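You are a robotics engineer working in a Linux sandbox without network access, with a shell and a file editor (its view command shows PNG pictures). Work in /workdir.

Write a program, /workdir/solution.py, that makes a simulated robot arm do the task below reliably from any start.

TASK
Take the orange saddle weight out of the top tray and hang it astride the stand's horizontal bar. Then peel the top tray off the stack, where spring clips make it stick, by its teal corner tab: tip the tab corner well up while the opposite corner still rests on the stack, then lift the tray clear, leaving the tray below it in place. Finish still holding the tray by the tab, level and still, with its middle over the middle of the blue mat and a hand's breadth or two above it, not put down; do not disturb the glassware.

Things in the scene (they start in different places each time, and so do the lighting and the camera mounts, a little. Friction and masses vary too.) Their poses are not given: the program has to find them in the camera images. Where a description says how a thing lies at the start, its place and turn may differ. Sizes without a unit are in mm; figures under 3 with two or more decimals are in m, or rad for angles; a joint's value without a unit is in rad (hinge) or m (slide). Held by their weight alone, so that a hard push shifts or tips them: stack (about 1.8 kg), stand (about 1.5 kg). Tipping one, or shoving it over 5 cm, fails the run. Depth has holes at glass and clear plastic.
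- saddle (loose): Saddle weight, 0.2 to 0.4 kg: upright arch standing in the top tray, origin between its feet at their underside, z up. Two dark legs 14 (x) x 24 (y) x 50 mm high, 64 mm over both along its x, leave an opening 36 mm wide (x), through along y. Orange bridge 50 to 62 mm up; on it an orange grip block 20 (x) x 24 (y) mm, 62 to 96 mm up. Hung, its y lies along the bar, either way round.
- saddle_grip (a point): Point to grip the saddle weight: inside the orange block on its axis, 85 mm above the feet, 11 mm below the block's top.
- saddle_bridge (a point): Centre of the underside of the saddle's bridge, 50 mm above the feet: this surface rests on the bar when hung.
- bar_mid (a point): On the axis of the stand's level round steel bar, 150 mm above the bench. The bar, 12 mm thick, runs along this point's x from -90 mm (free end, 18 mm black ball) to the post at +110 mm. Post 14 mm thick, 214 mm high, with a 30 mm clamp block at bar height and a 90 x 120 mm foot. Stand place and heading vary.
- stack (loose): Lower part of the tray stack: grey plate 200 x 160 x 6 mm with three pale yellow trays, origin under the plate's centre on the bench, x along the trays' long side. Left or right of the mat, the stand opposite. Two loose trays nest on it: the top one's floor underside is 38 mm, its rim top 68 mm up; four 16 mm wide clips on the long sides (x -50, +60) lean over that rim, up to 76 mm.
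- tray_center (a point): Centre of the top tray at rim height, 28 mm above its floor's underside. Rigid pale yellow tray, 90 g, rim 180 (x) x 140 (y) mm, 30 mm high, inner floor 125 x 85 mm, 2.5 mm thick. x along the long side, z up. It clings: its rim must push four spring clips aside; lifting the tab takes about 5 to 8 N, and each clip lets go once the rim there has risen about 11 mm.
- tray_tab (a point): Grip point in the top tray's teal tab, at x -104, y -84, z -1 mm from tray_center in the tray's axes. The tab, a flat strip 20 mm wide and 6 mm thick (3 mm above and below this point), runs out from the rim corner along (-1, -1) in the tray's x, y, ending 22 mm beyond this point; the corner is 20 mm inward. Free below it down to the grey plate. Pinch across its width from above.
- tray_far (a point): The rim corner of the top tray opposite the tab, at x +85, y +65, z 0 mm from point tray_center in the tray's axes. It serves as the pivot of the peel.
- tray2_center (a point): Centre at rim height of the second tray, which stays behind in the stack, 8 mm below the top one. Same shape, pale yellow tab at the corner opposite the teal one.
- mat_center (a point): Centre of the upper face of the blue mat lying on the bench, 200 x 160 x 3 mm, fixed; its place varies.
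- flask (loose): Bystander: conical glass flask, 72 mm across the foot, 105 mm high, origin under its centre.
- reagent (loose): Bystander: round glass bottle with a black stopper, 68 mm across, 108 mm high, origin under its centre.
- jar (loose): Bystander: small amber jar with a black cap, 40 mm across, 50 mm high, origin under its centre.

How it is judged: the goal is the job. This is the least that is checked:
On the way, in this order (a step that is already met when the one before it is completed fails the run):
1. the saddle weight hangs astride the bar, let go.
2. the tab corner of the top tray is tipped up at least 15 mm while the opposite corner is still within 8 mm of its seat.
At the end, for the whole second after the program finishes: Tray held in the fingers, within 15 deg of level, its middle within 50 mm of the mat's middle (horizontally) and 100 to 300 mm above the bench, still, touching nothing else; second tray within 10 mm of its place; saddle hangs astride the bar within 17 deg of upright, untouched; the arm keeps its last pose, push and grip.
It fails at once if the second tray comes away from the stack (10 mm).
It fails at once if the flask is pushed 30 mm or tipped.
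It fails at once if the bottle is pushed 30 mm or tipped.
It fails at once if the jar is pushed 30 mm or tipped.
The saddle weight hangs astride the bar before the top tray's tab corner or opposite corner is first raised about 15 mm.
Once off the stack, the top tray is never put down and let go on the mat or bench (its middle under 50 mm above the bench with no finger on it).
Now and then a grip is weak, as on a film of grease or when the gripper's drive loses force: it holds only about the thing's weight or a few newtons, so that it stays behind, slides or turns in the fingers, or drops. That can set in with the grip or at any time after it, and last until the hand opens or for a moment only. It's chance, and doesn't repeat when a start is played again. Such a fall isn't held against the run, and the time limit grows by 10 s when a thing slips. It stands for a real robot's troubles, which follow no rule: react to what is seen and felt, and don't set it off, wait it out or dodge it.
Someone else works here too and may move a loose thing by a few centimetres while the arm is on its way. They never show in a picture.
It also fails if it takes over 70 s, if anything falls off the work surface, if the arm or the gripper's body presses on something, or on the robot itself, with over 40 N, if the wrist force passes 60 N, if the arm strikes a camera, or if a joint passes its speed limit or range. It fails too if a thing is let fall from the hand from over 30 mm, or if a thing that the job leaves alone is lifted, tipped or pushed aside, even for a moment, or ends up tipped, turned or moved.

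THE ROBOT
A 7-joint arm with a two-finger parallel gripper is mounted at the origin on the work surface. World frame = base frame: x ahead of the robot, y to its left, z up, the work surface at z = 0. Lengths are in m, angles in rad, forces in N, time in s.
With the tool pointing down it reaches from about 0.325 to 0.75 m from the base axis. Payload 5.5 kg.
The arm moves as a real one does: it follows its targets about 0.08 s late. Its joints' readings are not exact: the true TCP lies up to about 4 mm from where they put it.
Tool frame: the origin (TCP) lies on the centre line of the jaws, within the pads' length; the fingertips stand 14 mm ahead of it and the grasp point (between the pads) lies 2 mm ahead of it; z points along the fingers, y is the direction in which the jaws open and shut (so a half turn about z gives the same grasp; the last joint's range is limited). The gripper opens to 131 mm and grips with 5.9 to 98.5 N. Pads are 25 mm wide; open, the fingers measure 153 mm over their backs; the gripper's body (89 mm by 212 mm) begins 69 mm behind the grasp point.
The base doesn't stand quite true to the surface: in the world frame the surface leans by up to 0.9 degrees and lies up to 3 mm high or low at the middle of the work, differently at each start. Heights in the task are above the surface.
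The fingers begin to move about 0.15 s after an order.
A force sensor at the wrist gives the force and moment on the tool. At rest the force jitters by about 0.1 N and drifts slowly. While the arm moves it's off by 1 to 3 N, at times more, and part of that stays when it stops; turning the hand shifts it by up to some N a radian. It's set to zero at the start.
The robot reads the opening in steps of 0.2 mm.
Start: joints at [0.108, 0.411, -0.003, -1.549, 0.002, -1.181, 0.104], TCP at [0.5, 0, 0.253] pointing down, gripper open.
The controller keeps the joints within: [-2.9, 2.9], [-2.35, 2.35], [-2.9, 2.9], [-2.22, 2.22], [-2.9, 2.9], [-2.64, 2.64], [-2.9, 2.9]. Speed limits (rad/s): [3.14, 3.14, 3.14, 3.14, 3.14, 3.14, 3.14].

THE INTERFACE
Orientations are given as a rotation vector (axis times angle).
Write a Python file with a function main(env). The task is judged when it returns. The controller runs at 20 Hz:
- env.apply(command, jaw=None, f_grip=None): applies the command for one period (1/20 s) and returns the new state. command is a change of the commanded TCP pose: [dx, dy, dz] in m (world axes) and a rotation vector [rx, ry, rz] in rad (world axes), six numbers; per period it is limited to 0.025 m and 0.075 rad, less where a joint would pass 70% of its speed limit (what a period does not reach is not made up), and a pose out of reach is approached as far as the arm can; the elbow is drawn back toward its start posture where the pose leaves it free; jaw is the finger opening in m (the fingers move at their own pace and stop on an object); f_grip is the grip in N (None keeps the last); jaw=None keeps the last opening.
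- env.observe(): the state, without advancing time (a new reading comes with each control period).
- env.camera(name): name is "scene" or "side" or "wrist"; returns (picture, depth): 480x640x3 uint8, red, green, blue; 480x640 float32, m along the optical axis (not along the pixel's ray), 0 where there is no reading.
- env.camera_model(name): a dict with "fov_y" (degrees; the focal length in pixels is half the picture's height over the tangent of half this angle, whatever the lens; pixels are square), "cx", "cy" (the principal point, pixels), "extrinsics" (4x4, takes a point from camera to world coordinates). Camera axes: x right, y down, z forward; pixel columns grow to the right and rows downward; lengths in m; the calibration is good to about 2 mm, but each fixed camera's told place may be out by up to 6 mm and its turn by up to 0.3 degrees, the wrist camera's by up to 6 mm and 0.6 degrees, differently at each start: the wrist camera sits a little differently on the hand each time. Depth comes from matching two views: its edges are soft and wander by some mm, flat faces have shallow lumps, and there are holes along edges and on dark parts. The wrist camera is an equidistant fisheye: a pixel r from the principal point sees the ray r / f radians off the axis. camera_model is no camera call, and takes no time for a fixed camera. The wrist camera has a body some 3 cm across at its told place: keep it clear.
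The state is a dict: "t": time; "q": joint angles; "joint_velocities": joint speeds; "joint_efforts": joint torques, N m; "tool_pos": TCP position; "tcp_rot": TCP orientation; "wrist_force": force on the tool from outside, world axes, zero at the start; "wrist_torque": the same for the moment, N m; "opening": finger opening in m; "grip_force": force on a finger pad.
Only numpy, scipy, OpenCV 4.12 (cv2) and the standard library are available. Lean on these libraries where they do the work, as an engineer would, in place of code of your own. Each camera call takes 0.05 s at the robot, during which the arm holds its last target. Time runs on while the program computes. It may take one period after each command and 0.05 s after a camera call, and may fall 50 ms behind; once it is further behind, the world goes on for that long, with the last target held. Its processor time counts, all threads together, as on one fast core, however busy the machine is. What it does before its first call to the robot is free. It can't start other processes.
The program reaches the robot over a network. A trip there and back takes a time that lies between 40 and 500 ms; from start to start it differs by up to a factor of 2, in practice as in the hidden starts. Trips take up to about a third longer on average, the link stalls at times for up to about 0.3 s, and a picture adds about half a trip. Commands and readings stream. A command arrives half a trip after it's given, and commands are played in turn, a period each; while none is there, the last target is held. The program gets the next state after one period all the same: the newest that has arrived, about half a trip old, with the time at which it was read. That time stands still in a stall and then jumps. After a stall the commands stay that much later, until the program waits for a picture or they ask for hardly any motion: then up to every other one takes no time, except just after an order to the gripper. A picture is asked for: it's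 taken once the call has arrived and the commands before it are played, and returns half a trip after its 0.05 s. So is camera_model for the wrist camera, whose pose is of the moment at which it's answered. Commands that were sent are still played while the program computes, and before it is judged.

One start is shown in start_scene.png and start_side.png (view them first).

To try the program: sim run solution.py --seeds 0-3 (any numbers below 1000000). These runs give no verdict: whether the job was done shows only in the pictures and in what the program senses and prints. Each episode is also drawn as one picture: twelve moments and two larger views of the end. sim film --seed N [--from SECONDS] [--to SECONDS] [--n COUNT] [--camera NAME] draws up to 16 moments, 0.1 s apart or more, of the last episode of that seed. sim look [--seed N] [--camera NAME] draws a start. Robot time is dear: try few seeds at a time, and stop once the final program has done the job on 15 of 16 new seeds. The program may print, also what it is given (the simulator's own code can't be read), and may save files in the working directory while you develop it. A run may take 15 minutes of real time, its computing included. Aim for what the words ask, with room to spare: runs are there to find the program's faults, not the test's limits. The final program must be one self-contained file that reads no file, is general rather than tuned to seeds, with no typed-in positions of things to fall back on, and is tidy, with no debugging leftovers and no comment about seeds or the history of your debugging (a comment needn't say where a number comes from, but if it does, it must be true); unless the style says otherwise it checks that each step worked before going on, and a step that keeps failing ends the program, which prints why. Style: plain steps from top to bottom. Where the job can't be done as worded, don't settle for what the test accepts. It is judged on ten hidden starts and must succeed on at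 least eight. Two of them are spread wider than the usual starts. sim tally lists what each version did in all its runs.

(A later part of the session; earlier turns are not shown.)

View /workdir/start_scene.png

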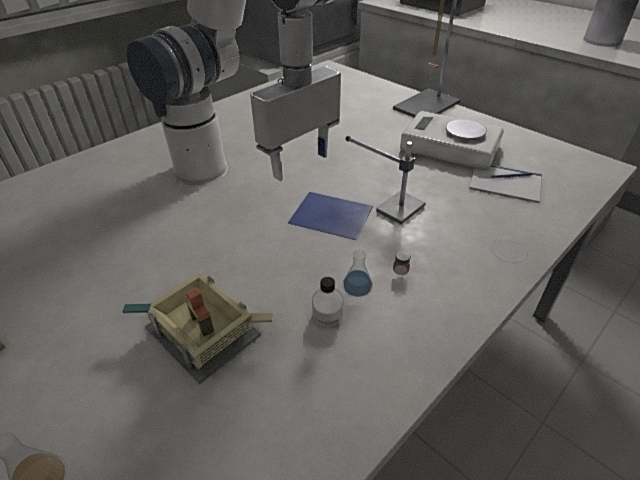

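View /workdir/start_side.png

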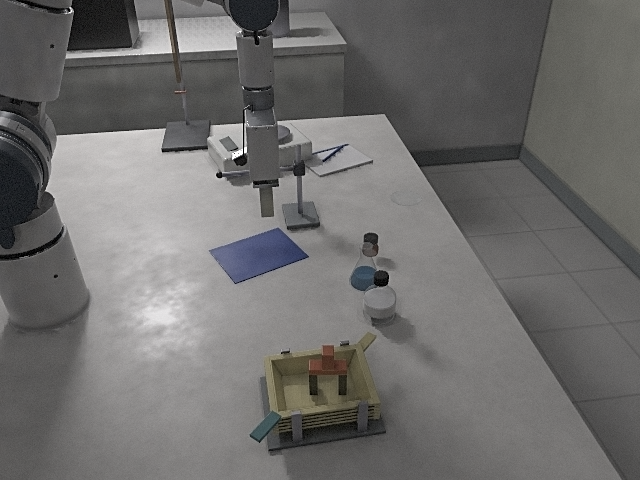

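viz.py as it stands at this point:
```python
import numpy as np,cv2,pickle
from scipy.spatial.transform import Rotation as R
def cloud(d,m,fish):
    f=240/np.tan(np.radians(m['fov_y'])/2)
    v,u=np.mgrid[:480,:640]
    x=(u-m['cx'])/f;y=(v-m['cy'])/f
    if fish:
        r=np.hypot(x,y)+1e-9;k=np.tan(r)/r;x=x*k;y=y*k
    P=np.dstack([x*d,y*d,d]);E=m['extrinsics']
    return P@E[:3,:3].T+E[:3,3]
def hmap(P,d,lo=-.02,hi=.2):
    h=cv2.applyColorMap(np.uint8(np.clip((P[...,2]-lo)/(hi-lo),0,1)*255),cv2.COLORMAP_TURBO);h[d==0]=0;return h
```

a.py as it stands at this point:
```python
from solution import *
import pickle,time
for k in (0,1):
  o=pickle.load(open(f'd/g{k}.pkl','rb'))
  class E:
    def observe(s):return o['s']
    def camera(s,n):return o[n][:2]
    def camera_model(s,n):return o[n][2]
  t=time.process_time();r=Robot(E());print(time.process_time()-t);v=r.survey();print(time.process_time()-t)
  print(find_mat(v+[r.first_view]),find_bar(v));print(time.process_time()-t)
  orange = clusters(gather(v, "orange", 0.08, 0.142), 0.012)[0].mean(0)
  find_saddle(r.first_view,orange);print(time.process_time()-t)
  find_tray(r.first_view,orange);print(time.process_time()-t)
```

View /workdir/pics/film_3_1.png

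```bash
cd /workdir; cat > pics.py <<'E'
from viz import *
import sys
o=pickle.load(open(f'd/r{sys.argv[1]}.pkl','rb'))
ims=[]
sel=[int(a) for a in sys.argv[2:]] or range(len(o['pics']))
for i in sel:
    n,im,d,s=o['pics'][i];im=np.ascontiguousarray(im[...,::-1])
    cv2.putText(im,f"{i} t={s['t']:.1f}",(10,465),0,1,(0,0,255),2);ims.append(im)
c=3 if len(ims)<=9 else 5
while len(ims)%c: ims.append(ims[0]*0)
m=np.vstack([np.hstack(ims[i:i+c]) for i in range(0,len(ims),c)])
cv2.imwrite('m.png',cv2.resize(m,None,fx=3/c,fy=3/c,interpolation=cv2.INTER_AREA))
E
python3 pics.py 0
```

View /workdir/m.png

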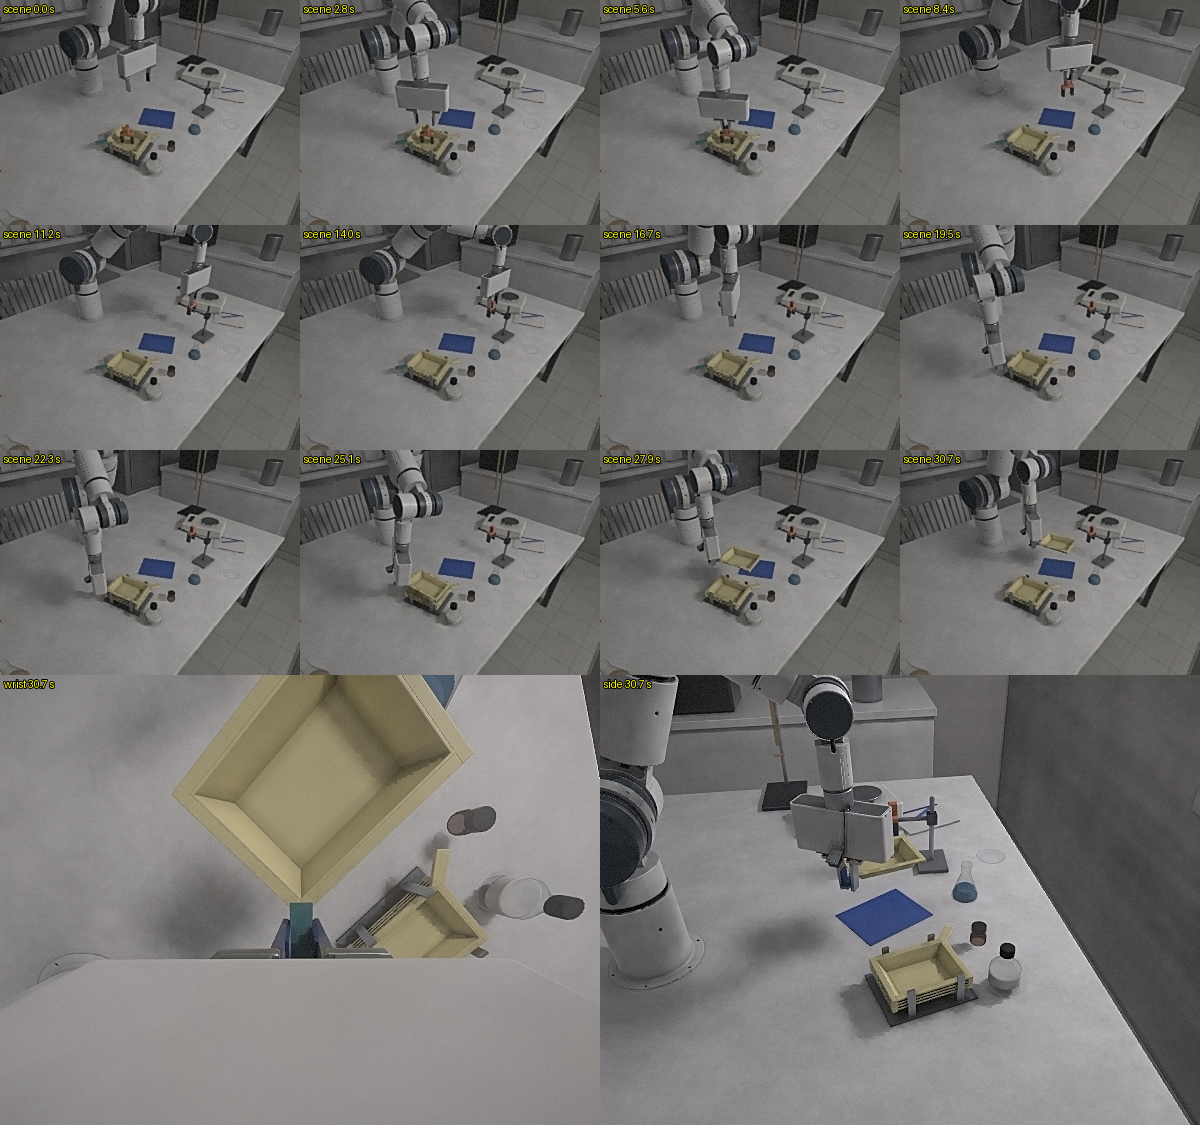

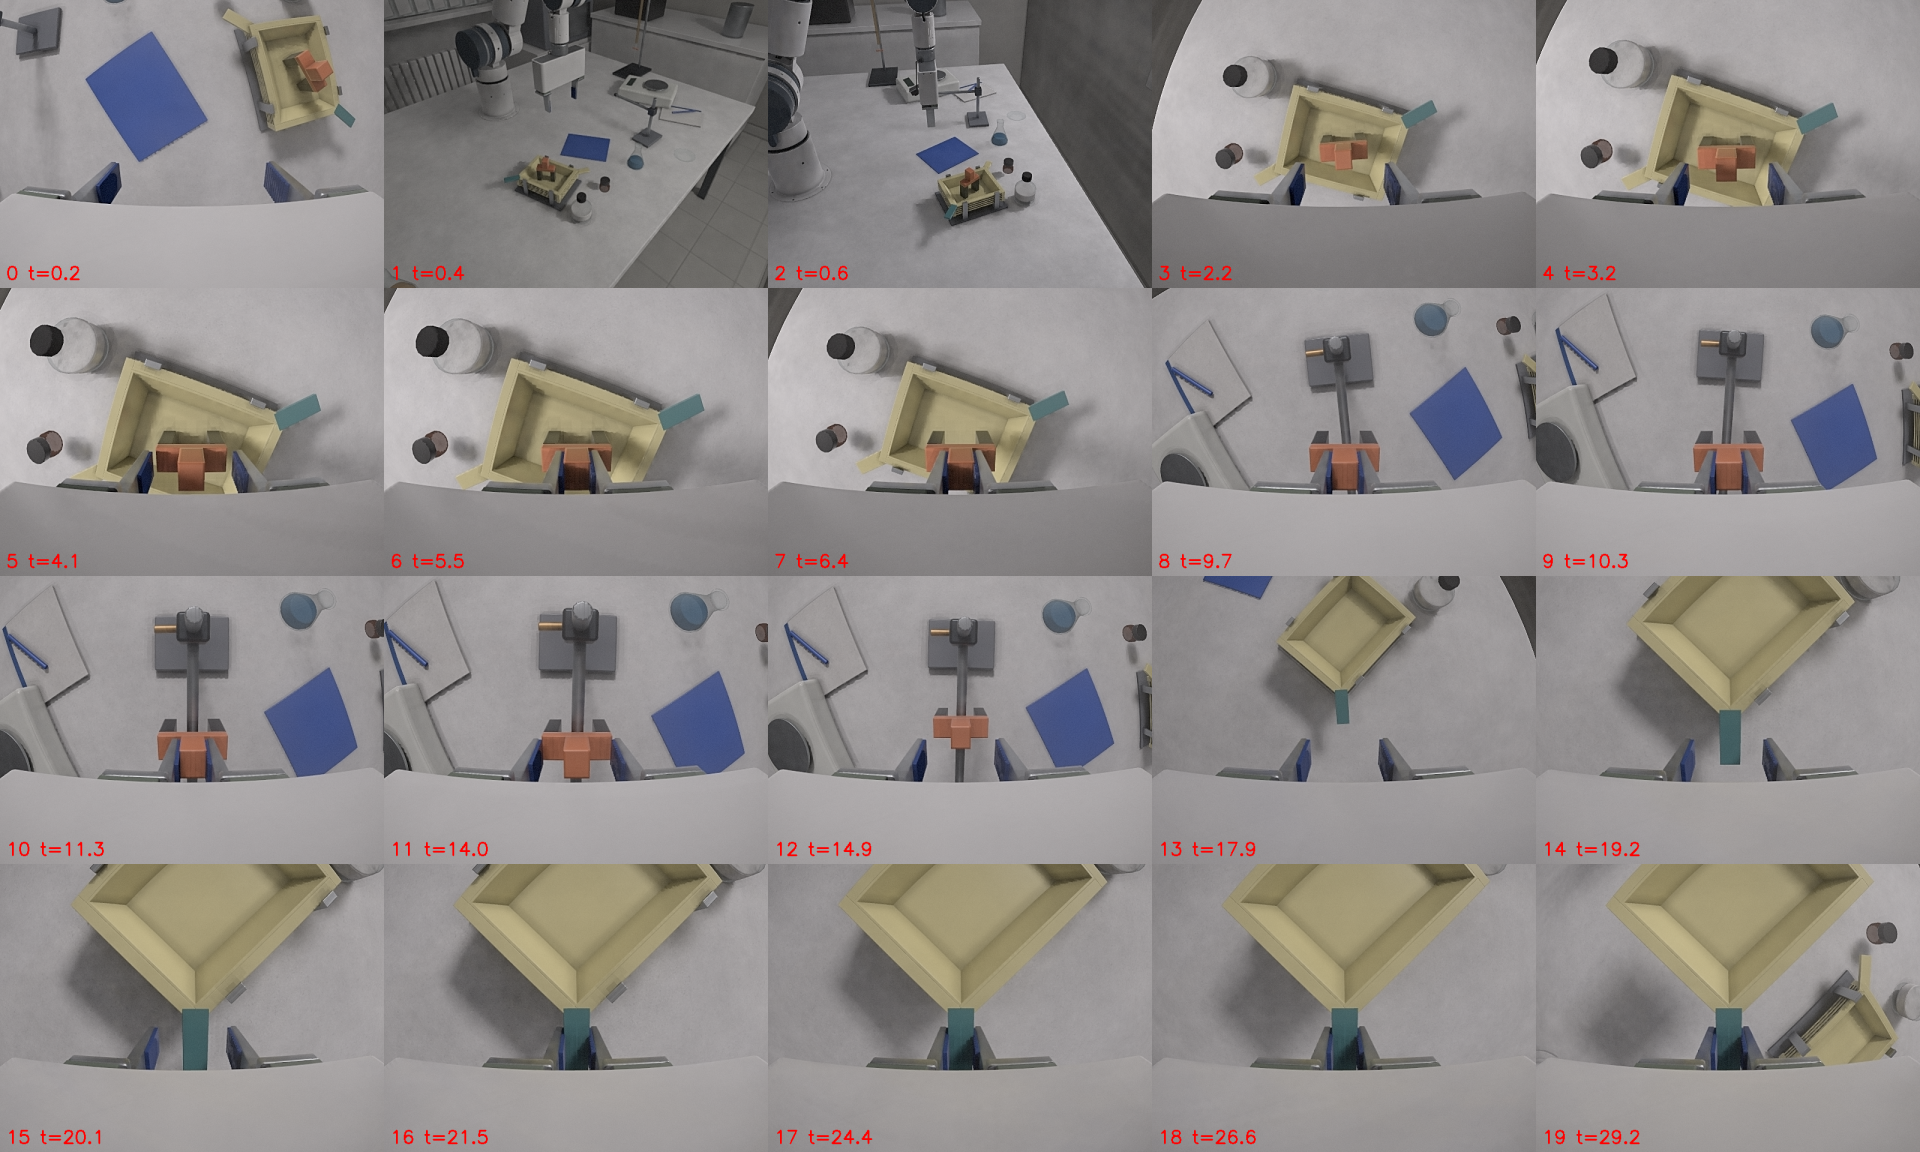

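```bash
cd /workdir; cat > lg.py <<'E'
from viz import *
import sys
np.set_printoptions(suppress=True,linewidth=200,precision=1,floatmode='fixed')
o=pickle.load(open(f'd/r{sys.argv[1]}.pkl','rb'));a,b=float(sys.argv[2]),float(sys.argv[3]);st=int(sys.argv[4]) if len(sys.argv)>4 else 1
p=o['pics'][0][3]['tool_pos'].copy()
for i,(c,j,f,s) in enumerate(o['log']):
    p=p+c[:3]
    if a<s['t']<b and i%st==0: print('%.2f'%s['t'],p*1e3,(s['tool_pos']-p)*1e3,s['wrist_force'],s['wrist_torque']*100,'%.1f %.0f'%(s['opening']*1e3,s['grip_force']),j or '', 'q7 %.2f'%s['q'][6])
E
python3 lg.py 0 1.5 6.5; python3 lg.py 0 10.5 14 2;python3 lg.py 0 20 27 2
```

```bash
cd /workdir; cat > rep.py <<'E'
from solution import *
import pickle
np.set_printoptions(suppress=True,linewidth=200,precision=4)
def load(k):
  o=pickle.load(open(f'd/r{k}.pkl','rb'))
  class E:
    def observe(s):return o['pics'][0][3]
    def camera(s,n):return [p for p in o['pics'] if p[0]==n][0][1:3]
    def camera_model(s,n):return o['models'][n]
  r=Robot(E())
  def view(i):
    n,im,d,s=o['pics'][i];T=pose(s['tool_pos'],s['tcp_rot'])
    if n!='wrist': return View(im,d,pixel_rays(o['models'][n],False),o['models'][n]['extrinsics']),T
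    return View(im,d,r.rays,T@r.mount,r.bench),T
  return o,r,view
E
cat > a.py <<'E'
from rep import *
from viz import hmap
o,r,view=load(0)
rows=[]
for i in (8,10,12):
  v,T=view(i);B=pose((.606,.336,.149),(0,0,-.01));Q=to_local(B,v.points)*1e3
  k=(abs(Q[:,0])<130)&(abs(Q[:,1])<40)&(Q[:,2]>-20)&(Q[:,2]<70)
  col=cv2.cvtColor(v.hsv[k][None],cv2.COLOR_HSV2BGR)[0]
  img=np.zeros((400,1900,3),np.uint8)
  for q,c in zip(Q[k],col):
    c=[int(x)+40 for x in c]
    cv2.circle(img,(int(650+q[0]*5),int(200-q[1]*5)),1,c,-1)
    if 25<q[0]<85: cv2.circle(img,(int(1600+q[1]*15),int(200-q[2]*15)),1,c,-1)
  cv2.circle(img,(1600,200),90,(0,0,255));rows.append(img)
z=[]
for i in (8,10,12):
  im,d=o['pics'][i][1:3]
  a=cv2.resize(im[60:340,270:370,::-1],None,fx=3,fy=3,interpolation=0);h=cv2.applyColorMap(np.uint8(np.clip((d-.15)/.3,0,1)*255),cv2.COLORMAP_TURBO);h[d==0]=0
  z+=[a,cv2.resize(h[60:340,270:370],None,fx=3,fy=3,interpolation=0)]
z=np.hstack(z+[np.zeros((840,100,3),np.uint8)])
cv2.imwrite('m.png',np.vstack(rows+[z]))
E
python3 a.py
```

View /workdir/m.png

```text
1.52 [ 591.5 -174.2  223.4] [-14.7  33.2   8.0] [-0.1 -0.5  0.3] [-5.1 -1.1  0.1] 70.0 0  q7 0.55
1.57 [ 595.7 -182.0  222.2] [-13.8  31.0   7.4] [-0.2  0.1 -0.5] [-3.4 -2.1 -1.6] 70.0 0  q7 0.59
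1.62 [ 599.1 -188.1  221.2] [-10.9  23.8   6.2] [-0.4  0.2 -0.7] [-6.1 -3.1 -1.4] 70.0 0  q7 0.63
1.67 [ 601.5 -192.7  220.6] [-9.5 19.5  5.6] [-0.9  0.1 -0.2] [-6.7 -2.1 -0.4] 70.0 0  q7 0.66
1.72 [ 603.0 -195.4  220.1] [-7.2 12.9  4.7] [-0.8 -1.6 -0.2] [-14.0  -0.2  -1.0] 70.0 0  q7 0.70
1.77 [ 603.5 -196.3  220.0] [-3.8  6.1  3.4] [-0.6 -0.9 -0.1] [-10.3  -2.6  -2.0] 70.0 0  q7 0.73
1.82 [ 603.5 -196.3  220.0] [-1.6  2.2  2.4] [-0.0 -0.5  0.1] [-10.0  -3.2  -1.2] 70.0 0  q7 0.74
1.88 [ 603.5 -196.3  220.0] [ 0.5 -1.3  1.5] [ 0.1 -0.7  0.2] [-9.9 -4.2 -0.4] 70.0 0  q7 0.76
1.92 [ 603.5 -196.3  220.0] [ 1.1 -2.5  1.3] [-0.4 -1.1 -0.2] [-12.2   0.8  -1.9] 70.0 0  q7 0.77
1.98 [ 603.5 -196.3  220.0] [ 1.9 -2.1  1.5] [-1.2 -0.4  0.5] [-4.8  8.4 -1.6] 70.0 0  q7 0.77
2.02 [ 603.5 -196.3  220.0] [ 3.0 -0.8  1.2] [-0.1  0.0  0.5] [-0.7 -3.8 -1.8] 70.0 0  q7 0.77
2.25 [ 603.4 -196.2  218.9] [ 4.1 -0.4  2.6] [-0.4 -0.1 -0.1] [-1.9  1.8 -1.5] 70.0 0  q7 0.78
2.31 [ 603.1 -195.7  215.6] [ 4.3 -1.0  6.3] [-0.5 -0.0  0.2] [-2.0  2.6 -0.5] 70.0 0  q7 0.78
2.35 [ 602.6 -195.0  210.5] [ 4.5 -1.7 11.5] [-0.2 -0.1  0.4] [-3.1 -2.9 -0.6] 70.0 0  q7 0.78
2.40 [ 602.0 -194.2  203.9] [ 4.3 -2.6 17.5] [-0.9 -0.1  1.2] [-0.1  7.1  0.1] 70.0 0  q7 0.78
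2.46 [ 601.4 -193.2  196.4] [ 5.1 -3.5 22.0] [-0.4 -0.4  1.3] [-4.0 -1.3 -1.0] 70.0 0  q7 0.78
2.50 [ 600.7 -192.2  188.6] [ 5.7 -4.0 25.8] [ 0.0 -0.1  0.8] [-4.5 -0.9  0.1] 70.0 0  q7 0.78
2.54 [ 600.0 -191.2  181.1] [ 5.8 -4.0 28.6] [-0.6  0.2  0.1] [-0.2  1.8 -0.8] 70.0 0  q7 0.77
2.60 [ 599.4 -190.3  174.5] [ 5.9 -3.6 28.7] [-1.0  0.4  0.5] [ 0.8  4.4 -0.5] 70.0 0  q7 0.76
2.66 [ 598.9 -189.6  169.4] [ 6.0 -3.3 26.4] [-0.2 -0.2  1.6] [-2.0 -0.7 -1.6] 70.0 0  q7 0.76
2.70 [ 598.6 -189.2  166.2] [ 5.6 -2.8 23.4] [-0.5 -0.6  0.4] [-2.7  2.2 -1.5] 70.0 0  q7 0.75
2.75 [ 598.5 -189.0  165.1] [ 4.7 -1.8 17.2] [-0.7 -0.1 -0.1] [-0.1  4.7 -1.1] 70.0 0  q7 0.75
2.80 [ 598.5 -189.0  165.1] [ 3.9 -0.9 11.3] [-0.9  0.1 -0.2] [1.0 4.7 0.3] 70.0 0  q7 0.74
2.85 [ 598.5 -189.0  165.1] [ 3.4 -0.4  6.9] [-0.4 -0.0 -0.8] [-0.2  2.2  0.1] 70.0 0  q7 0.74
2.90 [ 598.5 -189.0  165.1] [ 3.1 -0.2  4.4] [-0.9  0.1 -1.0] [ 0.0  3.4 -1.0] 70.0 0  q7 0.74
2.95 [ 598.5 -189.0  165.1] [ 3.3 -0.5  3.9] [-0.9 -0.0 -0.4] [-1.6  2.6 -0.3] 70.0 0  q7 0.74
3.00 [ 598.5 -189.0  165.1] [ 3.8 -0.9  4.1] [-0.8 -0.3  0.6] [-2.9 -0.1 -0.6] 70.0 0  q7 0.74
3.23 [ 598.5 -189.0  164.0] [ 3.2 -0.8  3.0] [-0.4 -0.0 -0.1] [-1.4  0.8 -0.8] 70.0 0  q7 0.74
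3.27 [ 598.5 -188.9  161.0] [ 3.3 -0.9  6.1] [-0.6 -0.0 -0.0] [-3.0  2.2  0.2] 70.0 0  q7 0.74
3.33 [ 598.6 -188.7  156.2] [ 3.4 -1.1 10.9] [-0.5  0.1  0.2] [-0.2 -0.0 -1.4] 70.0 0  q7 0.75
3.38 [ 598.6 -188.4  150.2] [ 3.5 -1.6 16.5] [-0.8 -0.1  0.5] [-2.0  3.6 -2.1] 70.0 0  q7 0.75
3.42 [ 598.6 -188.1  143.6] [ 4.0 -2.0 21.8] [-0.3  0.1  0.9] [-1.3  2.5 -0.9] 70.0 0  q7 0.75
3.48 [ 598.7 -187.8  137.0] [ 4.7 -2.2 24.8] [-0.0 -0.1  1.4] [-3.7 -0.7 -0.8] 70.0 0  q7 0.75
3.53 [ 598.7 -187.6  131.0] [ 4.7 -2.0 24.9] [-1.3 -0.1  0.9] [-1.8 -0.6 -0.9] 70.0 0  q7 0.75
3.57 [ 598.7 -187.4  126.3] [ 4.2 -1.8 24.7] [-0.9 -0.2 -0.2] [-2.5  1.7 -0.2] 70.0 0  q7 0.75
3.62 [ 598.7 -187.3  123.2] [ 3.4 -1.2 18.6] [-0.4 -0.2 -0.9] [-1.0  3.2 -1.2] 70.0 0  q7 0.75
3.67 [ 598.7 -187.2  122.2] [ 2.8 -0.8 12.5] [-0.8 -0.0 -1.1] [-1.2  3.6 -1.1] 70.0 0  q7 0.75
3.73 [ 598.7 -187.2  122.2] [ 2.4 -0.3  5.7] [-0.5  0.2 -1.2] [-0.9  3.8 -1.0] 70.0 0  q7 0.74
3.78 [ 598.7 -187.2  122.2] [ 2.2 -0.1  2.1] [-0.4  0.3 -1.1] [-0.5  2.8 -1.2] 70.0 0  q7 0.74
3.83 [ 598.7 -187.2  122.2] [ 2.2 -0.1  0.9] [-0.6  0.1 -1.3] [-1.4  2.5 -0.2] 70.0 0  q7 0.74
3.88 [ 598.7 -187.2  122.2] [ 2.6 -0.4  1.0] [-0.9  0.3 -0.3] [ 0.2  4.2 -1.4] 70.0 0  q7 0.74
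3.93 [ 598.7 -187.2  122.2] [ 3.3 -0.9  1.3] [-0.3 -0.2  0.5] [-3.9 -3.7 -0.8] 70.0 0  q7 0.74
4.16 [ 598.7 -187.2  122.2] [ 2.4 -0.5 -0.4] [-0.6 -0.0 -0.1] [-0.7  2.4 -0.7] 70.0 0  q7 0.75
4.20 [ 598.7 -187.2  122.2] [ 2.4 -0.5 -0.3] [-0.6 -0.1 -0.2] [-1.5  1.9 -0.2] 70.0 0  q7 0.75
4.25 [ 598.7 -187.2  122.2] [ 2.6 -0.5  0.2] [-0.5 -0.2 -0.2] [-2.2  1.0 -0.6] 70.0 0  q7 0.75
4.29 [ 598.7 -187.2  122.2] [ 2.8 -0.6  0.8] [-0.6  0.1  0.1] [-0.9  1.6 -1.2] 70.0 0  q7 0.75
4.34 [ 598.7 -187.2  122.2] [ 2.9 -0.7  1.3] [-0.5 -0.1  0.1] [-3.7  2.6 -1.2] 69.7 0  q7 0.75
4.41 [ 598.7 -187.2  122.2] [ 3.3 -0.6  1.8] [-0.6 -0.0  0.2] [-2.2  0.9 -0.8] 60.5 0  q7 0.75
4.45 [ 598.7 -187.2  122.2] [ 3.3 -0.6  2.0] [-0.7 -0.1  0.0] [-0.9  1.0 -1.9] 51.9 0  q7 0.75
4.50 [ 598.7 -187.2  122.2] [ 3.3 -0.6  2.1] [-0.6  0.0  0.2] [-2.2  2.2 -1.4] 40.7 0  q7 0.75
4.55 [ 598.7 -187.2  122.2] [ 3.3 -0.7  2.2] [-0.6 -0.1  0.0] [-1.4  3.2 -1.1] 29.3 0  q7 0.75
4.60 [ 598.7 -187.2  122.2] [ 3.4 -0.7  2.3] [-1.2 -1.1 -1.5] [-7.7  4.1 -1.1] 19.8 50  q7 0.75
4.65 [ 598.7 -187.2  122.2] [ 3.3 -0.8  2.2] [-0.4 -0.5 -0.9] [-10.2   7.9  -1.1] 19.8 50  q7 0.75
4.70 [ 598.7 -187.2  122.2] [ 3.3 -0.7  2.2] [-0.5 -0.3 -1.2] [-5.8 -0.2 -0.8] 19.8 50  q7 0.76
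4.75 [ 598.7 -187.2  122.2] [ 3.4 -0.7  2.3] [-0.3 -0.1 -1.0] [-8.4 -1.1 -0.6] 19.8 50  q7 0.76
4.80 [ 598.7 -187.2  122.2] [ 3.4 -0.7  2.3] [-0.3 -0.1 -1.2] [-8.7 -3.8 -0.9] 19.8 50  q7 0.76
4.86 [ 598.7 -187.2  122.2] [ 3.3 -0.7  2.2] [-0.4 -0.2 -1.5] [-9.8 -3.1  0.7] 19.8 50  q7 0.76
4.90 [ 598.7 -187.2  122.2] [ 3.3 -0.7  2.2] [-0.5 -0.3 -1.5] [-10.1  -3.0  -0.8] 19.8 50  q7 0.76
4.96 [ 598.7 -187.2  122.2] [ 3.2 -0.7  2.2] [-0.6 -0.3 -1.7] [-9.3 -1.3 -0.9] 19.8 50  q7 0.76
5.00 [ 598.7 -187.2  122.2] [ 3.3 -0.7  2.3] [-0.5 -0.4 -1.7] [-9.0 -1.0  0.1] 19.8 50  q7 0.76
5.06 [ 598.7 -187.2  122.2] [ 3.3 -0.6  2.2] [-0.5 -0.2 -1.8] [-7.7  0.9  1.0] 19.8 50  q7 0.76
5.10 [ 598.7 -187.2  122.2] [ 3.2 -0.7  2.3] [-0.6 -0.1 -2.1] [-8.0  0.9  0.1] 19.8 50  q7 0.76
5.15 [ 598.7 -187.2  122.2] [ 3.2 -0.6  2.2] [-0.6 -0.3 -2.1] [-8.5  2.6  0.9] 19.8 50  q7 0.76
5.21 [ 598.7 -187.2  122.2] [ 3.3 -0.6  2.3] [-0.6 -0.3 -2.2] [-7.8  2.0  0.3] 19.8 50  q7 0.76
5.26 [ 598.7 -187.2  122.2] [ 3.2 -0.7  2.3] [-0.7 -0.2 -2.3] [-6.9  3.3 -0.5] 19.8 50  q7 0.76
5.29 [ 598.7 -187.2  122.2] [ 3.2 -0.7  2.3] [-0.8 -0.2 -2.4] [-7.6  3.6 -1.1] 19.8 50  q7 0.76
5.53 [ 598.7 -187.2  123.4] [ 3.3 -0.6  1.1] [-0.6 -0.1 -2.8] [-1.4  2.3 -0.7] 19.8 50  q7 0.77
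5.58 [ 598.7 -187.2  126.9] [ 3.3 -0.6 -2.5] [-0.7 -0.2 -2.9] [-2.1  3.2 -1.5] 19.8 50  q7 0.77
5.62 [ 598.7 -187.2  132.5] [ 3.3 -0.5 -8.0] [-0.6 -0.2 -3.1] [-3.3  2.4 -1.1] 19.8 50  q7 0.77
5.68 [ 598.7 -187.2  139.4] [  3.5  -0.5 -14.4] [-0.5 -0.2 -4.2] [-4.6 -0.7 -1.0] 19.8 50  q7 0.77
5.72 [ 598.7 -187.2  147.2] [  3.0  -0.3 -20.7] [ 1.0 -0.3 -4.3] [ -6.3 -24.0  -1.4] 19.8 50  q7 0.77
5.78 [ 598.7 -187.2  154.9] [  0.3   0.4 -24.0] [-2.0  0.5 -5.4] [ 2.6 26.3  0.4] 19.8 50  q7 0.77
5.83 [ 598.7 -187.2  161.9] [  0.0   0.5 -25.4] [-1.6  0.4 -4.9] [ 4.8 13.7 -0.3] 19.8 50  q7 0.77
5.88 [ 598.7 -187.2  167.4] [  1.4  -0.1 -21.9] [-0.7 -0.1 -3.3] [-2.3  3.6 -1.0] 19.8 50  q7 0.77
5.92 [ 598.7 -187.2  170.9] [  2.8  -0.7 -16.2] [-0.5  0.0 -2.7] [-5.5 -6.8 -0.1] 19.8 50  q7 0.77
5.97 [ 598.7 -187.2  172.2] [ 3.3 -1.1 -9.3] [-1.1 -0.4 -2.2] [-2.5 -0.3 -2.0] 19.8 50  q7 0.77
6.03 [ 598.7 -187.2  172.2] [ 3.6 -1.1 -1.9] [-0.7 -0.5 -1.2] [-1.0  4.4 -0.5] 19.8 50  q7 0.77
6.08 [ 598.7 -187.2  172.2] [ 3.9 -1.1  2.3] [-0.1 -0.3 -1.1] [-1.9  2.0 -0.4] 19.8 50  q7 0.77
6.12 [ 598.7 -187.2  172.2] [ 4.1 -1.1  3.9] [-0.3 -0.1 -1.5] [-2.5 -1.0 -1.7] 19.8 50  q7 0.77
6.17 [ 598.7 -187.2  172.2] [ 3.8 -0.9  3.6] [-0.5 -0.3 -2.5] [-4.0  0.7 -0.8] 19.8 50  q7 0.77
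6.22 [ 598.7 -187.2  172.2] [ 3.3 -0.6  2.8] [-1.2  0.4 -4.0] [ 1.3 10.5 -0.6] 19.8 50  q7 0.77
6.46 [ 598.7 -187.2  173.3] [ 4.0 -0.9  2.1] [-0.7 -0.1 -3.0] [-2.0  2.1 -0.1] 19.8 50  q7 0.77
10.57 [603.0 337.2 233.0] [ 5.0 -1.5 23.2] [ 0.4 -0.1 -2.0] [-2.0 -3.4  0.9] 19.8 50  q7 0.70
10.67 [603.3 337.9 217.9] [ 4.7 -1.7 30.0] [-0.7 -0.3 -2.3] [-5.3  9.8 -0.4] 19.8 50  q7 0.71
10.77 [603.5 338.5 206.4] [ 4.6 -1.1 28.2] [-0.3  0.5 -2.7] [2.1 1.5 1.3] 19.8 50  q7 0.73
10.87 [603.5 338.7 202.1] [ 3.9 -0.9 17.2] [-0.8  0.1 -3.7] [-1.9  5.4 -0.6] 19.8 50  q7 0.74
10.95 [603.5 338.7 202.1] [ 3.6 -0.7  8.4] [ 0.3  0.4 -3.5] [0.3 1.5 0.3] 19.8 50  q7 0.75
11.06 [603.5 338.7 202.1] [ 3.4 -0.7  4.0] [ 0.0  0.2 -3.4] [ 1.9  0.5 -0.0] 19.8 50  q7 0.75
11.33 [603.5 338.7 201.2] [ 2.3 -1.2  2.8] [-0.1  0.1 -3.2] [ 1.2  2.7 -0.0] 19.8 50  q7 0.75
11.43 [603.3 338.5 195.3] [ 3.1 -0.8  9.0] [-0.3 -0.2 -2.7] [-1.4  5.3  1.0] 19.8 50  q7 0.75
11.53 [603.1 338.4 189.4] [ 4.7  0.2 13.4] [-0.3 -0.5 -2.4] [-1.1  8.1 -0.3] 19.8 50  q7 0.74
11.64 [603.1 338.4 188.4] [5.5 0.1 7.9] [ 0.3 -0.4 -2.8] [-0.5 -2.0 -0.2] 19.8 50  q7 0.73
11.73 [603.1 338.4 188.4] [ 3.5 -0.8  2.1] [-0.3 -0.4 -4.3] [-3.4  8.5  0.0] 19.8 50  q7 0.73
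11.93 [603.1 338.4 188.1] [ 2.8 -0.9  2.1] [-0.1 -0.3 -3.1] [-2.7  5.1 -1.5] 19.8 50  q7 0.72
12.04 [603.1 338.4 187.7] [ 2.9 -0.8  2.7] [ 0.3  0.1 -2.6] [3.2 1.1 0.4] 19.8 50  q7 0.72
12.13 [603.1 338.4 187.7] [ 2.9 -1.0  2.4] [-0.0 -0.1 -3.1] [-0.5  1.5  0.6] 19.8 50  q7 0.72
12.32 [603.1 338.4 187.4] [ 2.7 -1.0  2.3] [ 0.3  0.0 -2.3] [0.0 1.7 0.4] 19.8 50  q7 0.72
12.43 [603.1 338.4 187.0] [ 2.9 -0.9  2.7] [ 0.1  0.1 -2.7] [ 1.5 -0.3 -0.6] 19.8 50  q7 0.72
12.53 [603.1 338.4 187.0] [ 3.1 -0.9  2.6] [-0.5 -0.2 -0.5] [-2.8 14.7  0.7] 19.8 50  q7 0.72
12.72 [603.1 338.4 187.0] [ 3.4 -0.7  2.6] [-0.5 -0.3  0.0] [-7.8 16.5  0.1] 19.8 50 0.06 q7 0.72
12.82 [603.1 338.4 187.0] [ 3.4 -0.8  2.5] [-0.7 -0.3  0.5] [-8.8 21.0  1.7] 19.8 50  q7 0.72
12.92 [603.1 338.4 187.0] [ 3.4 -0.7  2.5] [-0.3 -0.1  0.4] [-2.8  3.8 -0.1] 20.7 0  q7 0.72
13.01 [603.1 338.4 187.0] [ 3.7 -0.6  2.5] [-0.0 -0.1  0.3] [-0.4  0.4  0.2] 36.2 0  q7 0.72
13.12 [603.1 338.4 187.0] [ 3.6 -0.6  2.5] [0.1 0.1 0.3] [-0.2  1.9 -0.3] 56.9 0  q7 0.72
13.22 [603.1 338.4 187.0] [ 3.5 -0.5  2.4] [-0.0 -0.1  0.1] [-0.1  0.8 -1.1] 59.5 0  q7 0.72
13.32 [603.1 338.4 187.0] [ 3.6 -0.5  2.4] [-0.0  0.0  0.3] [ 0.2  1.0 -1.5] 60.0 0  q7 0.71
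13.43 [603.1 338.4 187.0] [ 3.6 -0.5  2.4] [ 0.1 -0.0  0.1] [-1.1  0.1 -0.9] 60.0 0  q7 0.71
13.53 [603.1 338.4 187.0] [ 3.6 -0.5  2.4] [ 0.0 -0.0  0.1] [-0.4  1.4  0.5] 60.0 0  q7 0.71
13.62 [603.1 338.4 187.0] [ 3.6 -0.5  2.4] [-0.0 -0.0  0.1] [-1.5  1.6 -0.4] 60.0 0  q7 0.71
13.72 [603.1 338.4 187.0] [ 3.6 -0.4  2.4] [-0.2 -0.1  0.2] [-0.7  1.5  0.1] 60.0 0  q7 0.71
20.15 [ 524.5 -291.5   64.0] [1.9 0.1 0.9] [ 0.0  0.6 -0.1] [-0.1  2.3  0.9] 60.0 0  q7 -1.40
20.25 [ 524.5 -291.5   64.0] [ 2.1 -0.0  1.1] [0.5 0.4 0.2] [-2.3  0.0 -0.5] 60.0 0  q7 -1.40
20.35 [ 524.5 -291.5   64.0] [2.0 0.2 1.0] [ 0.1  0.7 -0.5] [2.8 2.9 1.5] 59.0 0  q7 -1.40
20.45 [ 524.5 -291.5   64.0] [ 2.8 -0.5  1.8] [ 0.6  0.5 -0.1] [-0.5 -0.2  1.4] 41.9 0  q7 -1.41
20.55 [ 524.5 -291.5   64.0] [ 3.2 -0.6  2.1] [ 0.8  0.0 -0.2] [ -5.0  -1.5 -10.8] 19.5 52  q7 -1.41
20.66 [ 524.5 -291.5   64.0] [ 3.4 -0.6  2.3] [ 0.2  0.3 -0.6] [-0.9  4.8  2.8] 19.0 80  q7 -1.41
20.75 [ 524.5 -291.5   64.0] [ 3.7 -0.8  2.7] [ 0.3  0.4 -0.6] [-3.4  5.5  0.7] 19.0 80  q7 -1.41
20.85 [ 524.5 -291.5   64.0] [ 3.8 -0.9  2.9] [ 0.2  0.4 -0.7] [-4.9  7.0  0.6] 19.0 80  q7 -1.41
20.95 [ 524.5 -291.5   64.0] [ 4.0 -1.0  3.1] [ 0.2  0.3 -0.9] [-7.4  6.4  0.4] 19.0 80  q7 -1.41
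21.05 [ 524.5 -291.5   64.0] [ 4.2 -1.1  3.4] [ 0.3  0.4 -0.8] [-7.7  8.3 -0.3] 19.0 80  q7 -1.41
21.15 [ 524.5 -291.5   64.0] [ 4.3 -1.1  3.6] [ 0.2  0.5 -1.1] [-7.8 10.3  1.0] 19.0 80  q7 -1.41
21.25 [ 524.5 -291.5   64.0] [ 4.3 -1.1  3.4] [ 0.6  0.3 -1.0] [-10.3   3.9  -0.7] 19.0 80  q7 -1.41
21.52 [ 524.5 -291.5   64.1] [ 3.6 -0.8  2.5] [ 0.3  0.5 -0.4] [-1.8  1.0 -1.8] 19.0 80  q7 -1.41
21.62 [ 524.5 -291.5   64.4] [ 3.5 -0.7  2.1] [ 0.3  0.5 -0.4] [-0.1  0.8 -1.2] 19.0 80  q7 -1.41
21.72 [ 524.5 -291.5   65.2] [ 3.3 -0.8  1.4] [ 0.2  0.6 -0.4] [ 1.4  1.5 -0.3] 19.0 80  q7 -1.41
21.83 [ 524.5 -291.5   66.2] [ 3.3 -0.8  0.9] [ 0.4  0.4 -0.2] [-3.3  2.2 -0.9] 19.0 80  q7 -1.41
21.93 [ 524.6 -291.5   67.6] [ 3.4 -0.1  0.2] [ 0.2  0.1 -0.8] [-18.0   3.1   1.3] 19.0 80  q7 -1.41
22.02 [ 524.6 -291.4   69.3] [ 3.6  0.1 -0.6] [ 0.1 -1.1 -1.4] [-46.4  -5.9   2.0] 19.0 80  q7 -1.41
22.13 [ 524.6 -291.4   71.3] [ 3.5 -0.2 -0.9] [ 0.9 -0.5 -2.1] [-31.1 -21.6  -5.3] 19.0 80  q7 -1.40
22.23 [ 524.7 -291.3   73.6] [ 3.1  0.2 -1.8] [ 0.9  0.1 -2.7] [-12.5 -24.9 -10.4] 19.0 80  q7 -1.39
22.32 [ 524.8 -291.2   76.0] [ 3.1  0.2 -2.5] [ 0.8  0.5 -1.9] [ -1.1 -31.1  -9.0] 19.0 80  q7 -1.38
22.43 [ 524.8 -291.1   78.6] [ 3.1  0.2 -2.9] [ 1.0  0.3 -2.5] [  3.4 -27.8  -7.4] 19.0 80  q7 -1.38
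22.52 [ 525.0 -290.9   81.4] [ 2.8 -0.0 -3.7] [ 1.1  0.6 -2.5] [ 16.5 -40.5  -6.5] 19.0 80  q7 -1.37
22.62 [ 525.1 -290.7   84.2] [ 2.9 -0.4 -3.8] [ 1.1  0.6 -0.6] [ 18.6 -31.2  -1.4] 19.0 80  q7 -1.36
22.73 [ 525.3 -290.5   87.1] [ 2.6 -1.1 -3.8] [ 1.5 -0.9 -0.6] [ -8.6 -35.1   5.1] 19.0 80  q7 -1.35
22.82 [ 525.5 -290.2   90.0] [ 2.3 -1.1 -3.9] [ 1.3 -1.1 -0.8] [-20.8 -32.9   2.2] 19.0 80  q7 -1.34
22.93 [ 525.7 -290.0   92.8] [ 2.5 -1.4 -3.1] [ 0.9 -1.0 -0.5] [-27.9 -24.0   8.9] 19.0 80  q7 -1.33
23.02 [ 525.9 -289.7   95.6] [ 2.8 -1.5 -2.4] [ 1.4 -1.8 -0.1] [-21.7 -26.7  -8.6] 19.0 80  q7 -1.31
23.13 [ 526.1 -289.4   98.2] [ 2.6 -1.1 -1.9] [ 0.1 -1.0 -1.0] [-26.1 -12.4 -14.0] 19.0 80  q7 -1.30
23.23 [ 526.3 -289.1  100.6] [ 2.8 -1.2 -1.6] [ 0.5 -1.4 -0.5] [-32.4  -9.9 -12.1] 19.0 80  q7 -1.29
23.32 [ 526.5 -288.8  102.8] [ 3.0 -1.3 -1.0] [-0.2 -1.3 -0.6] [-34.8  -9.5 -14.0] 19.0 80  q7 -1.28
23.43 [ 526.7 -288.5  104.8] [ 3.3 -1.3 -0.1] [ 0.3 -1.1 -0.8] [-35.5 -10.8 -15.4] 19.0 80  q7 -1.28
23.52 [ 526.9 -288.2  106.4] [ 3.4 -1.3  0.4] [ 0.4 -1.3 -1.0] [-37.7 -12.0 -15.1] 19.0 80  q7 -1.27
23.63 [ 527.0 -288.0  107.8] [ 3.7 -1.1  1.3] [ 0.2 -1.4 -1.2] [-37.2 -13.5 -17.0] 19.0 80  q7 -1.26
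23.73 [ 527.2 -287.9  108.9] [ 3.8 -1.1  2.0] [ 0.2 -1.3 -1.2] [-38.0 -14.0 -15.7] 19.0 80  q7 -1.26
23.82 [ 527.2 -287.7  109.6] [ 3.9 -1.0  2.8] [ 0.9 -1.5 -1.2] [-37.1 -16.3 -16.6] 19.0 80  q7 -1.25
23.93 [ 527.3 -287.7  109.9] [ 4.0 -1.0  3.5] [ 0.6 -1.3 -1.3] [-38.5 -14.9 -16.8] 19.0 80  q7 -1.25
24.02 [ 527.3 -287.7  110.0] [ 4.1 -0.9  3.9] [ 0.7 -1.2 -0.9] [-39.6 -17.2 -16.8] 19.0 80  q7 -1.25
24.12 [ 527.3 -287.7  110.0] [ 3.8 -0.9  3.3] [ 0.7 -1.6 -0.7] [-37.2 -25.7 -22.5] 19.3 80  q7 -1.25
24.23 [ 527.3 -287.7  110.0] [ 3.7 -0.9  2.9] [ 0.8 -1.4 -0.6] [-34.2 -32.4 -24.5] 19.3 80  q7 -1.25
24.52 [ 527.3 -287.7  110.4] [ 3.6 -0.9  2.2] [ 1.0 -1.2 -0.5] [-29.7 -37.0 -25.3] 19.3 80  q7 -1.25
24.61 [ 527.3 -287.7  111.7] [ 3.4 -0.9  1.0] [ 1.4 -1.2 -0.5] [-26.0 -45.0 -30.1] 19.3 80  q7 -1.25
24.72 [ 527.3 -287.7  113.7] [ 3.0 -0.7 -1.0] [ 1.8 -1.0 -0.6] [-26.3 -58.5 -35.1] 19.3 80  q7 -1.24
24.81 [ 527.3 -287.7  116.5] [ 2.3 -0.8 -3.3] [ 1.8 -1.3 -0.6] [-30.6 -49.5 -33.9] 19.3 80  q7 -1.24
24.91 [ 527.3 -287.7  119.9] [ 1.5 -0.6 -6.0] [ 1.7 -1.4 -1.5] [-34.4 -51.4 -35.4] 19.3 80  q7 -1.24
25.01 [ 527.3 -287.7  123.8] [ 1.3 -1.0 -6.4] [ 1.4 -1.7 -2.3] [-55.0 -21.7 -26.5] 19.3 80  q7 -1.25
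25.11 [ 527.3 -287.7  128.1] [ 1.6 -1.4 -5.6] [ 0.9 -1.3 -0.1] [-29.7 -24.1 -23.6] 19.3 80  q7 -1.25
25.21 [ 527.3 -287.7  132.7] [ 2.7 -0.4 -5.1] [ 0.5  0.8 -0.8] [ 17.3 -11.0   0.2] 19.0 80  q7 -1.25
25.31 [ 527.3 -287.7  137.3] [ 3.5  0.2 -5.2] [ 0.7  0.6 -0.9] [ 16.6 -11.1  -0.1] 19.0 80  q7 -1.25
25.41 [ 527.3 -287.7  141.8] [ 3.3 -0.6 -5.0] [ 0.4  0.4 -0.9] [14.8 -7.9 -0.4] 19.0 80  q7 -1.26
25.51 [ 527.3 -287.7  146.1] [ 3.1 -1.1 -4.6] [ 0.5  0.8 -1.4] [15.2 -9.3  1.4] 19.0 80  q7 -1.26
25.61 [ 527.3 -287.7  150.0] [ 3.2 -1.2 -3.9] [ 0.5  0.7 -0.9] [15.1 -7.6  0.2] 19.0 80  q7 -1.26
25.72 [ 527.3 -287.7  153.5] [ 3.3 -1.3 -2.8] [ 0.5  0.4 -1.1] [15.6 -8.8  0.1] 19.0 80  q7 -1.26
25.82 [ 527.3 -287.7  156.2] [ 3.3 -1.3 -1.9] [ 0.1  0.8 -0.9] [15.0 -9.0  0.2] 19.0 80  q7 -1.26
25.91 [ 527.3 -287.7  158.3] [ 3.3 -1.3 -1.1] [ 0.4  0.6 -1.0] [12.2 -7.2  0.7] 19.0 80  q7 -1.26
26.01 [ 527.3 -287.7  159.6] [ 3.4 -1.0  0.1] [ 0.4  0.7 -0.8] [15.7 -8.5  0.0] 19.0 80  q7 -1.26
26.12 [ 527.3 -287.7  160.0] [ 3.4 -0.9  1.5] [ 0.4  0.4 -1.0] [14.2 -8.7 -0.2] 19.0 80  q7 -1.26
26.21 [ 527.3 -287.7  160.0] [ 3.4 -0.9  2.3] [ 0.5  0.7 -1.0] [14.8 -8.5  1.4] 19.0 80  q7 -1.26
26.32 [ 527.3 -287.7  160.0] [ 3.3 -0.7  2.4] [ 0.4  0.6 -1.0] [14.7 -7.4 -0.3] 19.0 80  q7 -1.26
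26.60 [ 527.1 -287.8  161.1] [ 3.6 -0.6  1.2] [ 0.3  0.6 -1.0] [15.2 -8.5  0.2] 19.0 80  q7 -1.26
26.70 [ 525.9 -288.3  168.4] [ 4.9  0.4 -6.2] [ 0.1 -0.1 -1.2] [ 4.7 -7.9  1.6] 19.0 80  q7 -1.27
26.80 [ 524.7 -288.9  175.7] [  8.4   6.3 -11.6] [ 1.5  2.7 -2.2] [ 32.9 -19.0   1.2] 19.0 80  q7 -1.31
26.80 [ 524.5 -288.5  176.9] [  8.7   5.9 -12.8] [ 1.5  2.7 -2.2] [ 32.9 -19.0   1.2] 19.0 80  q7 -1.31
```

```text
pads [ 0.0092  0.0624 -0.0374] [ 0.0092 -0.0685 -0.0378]
```

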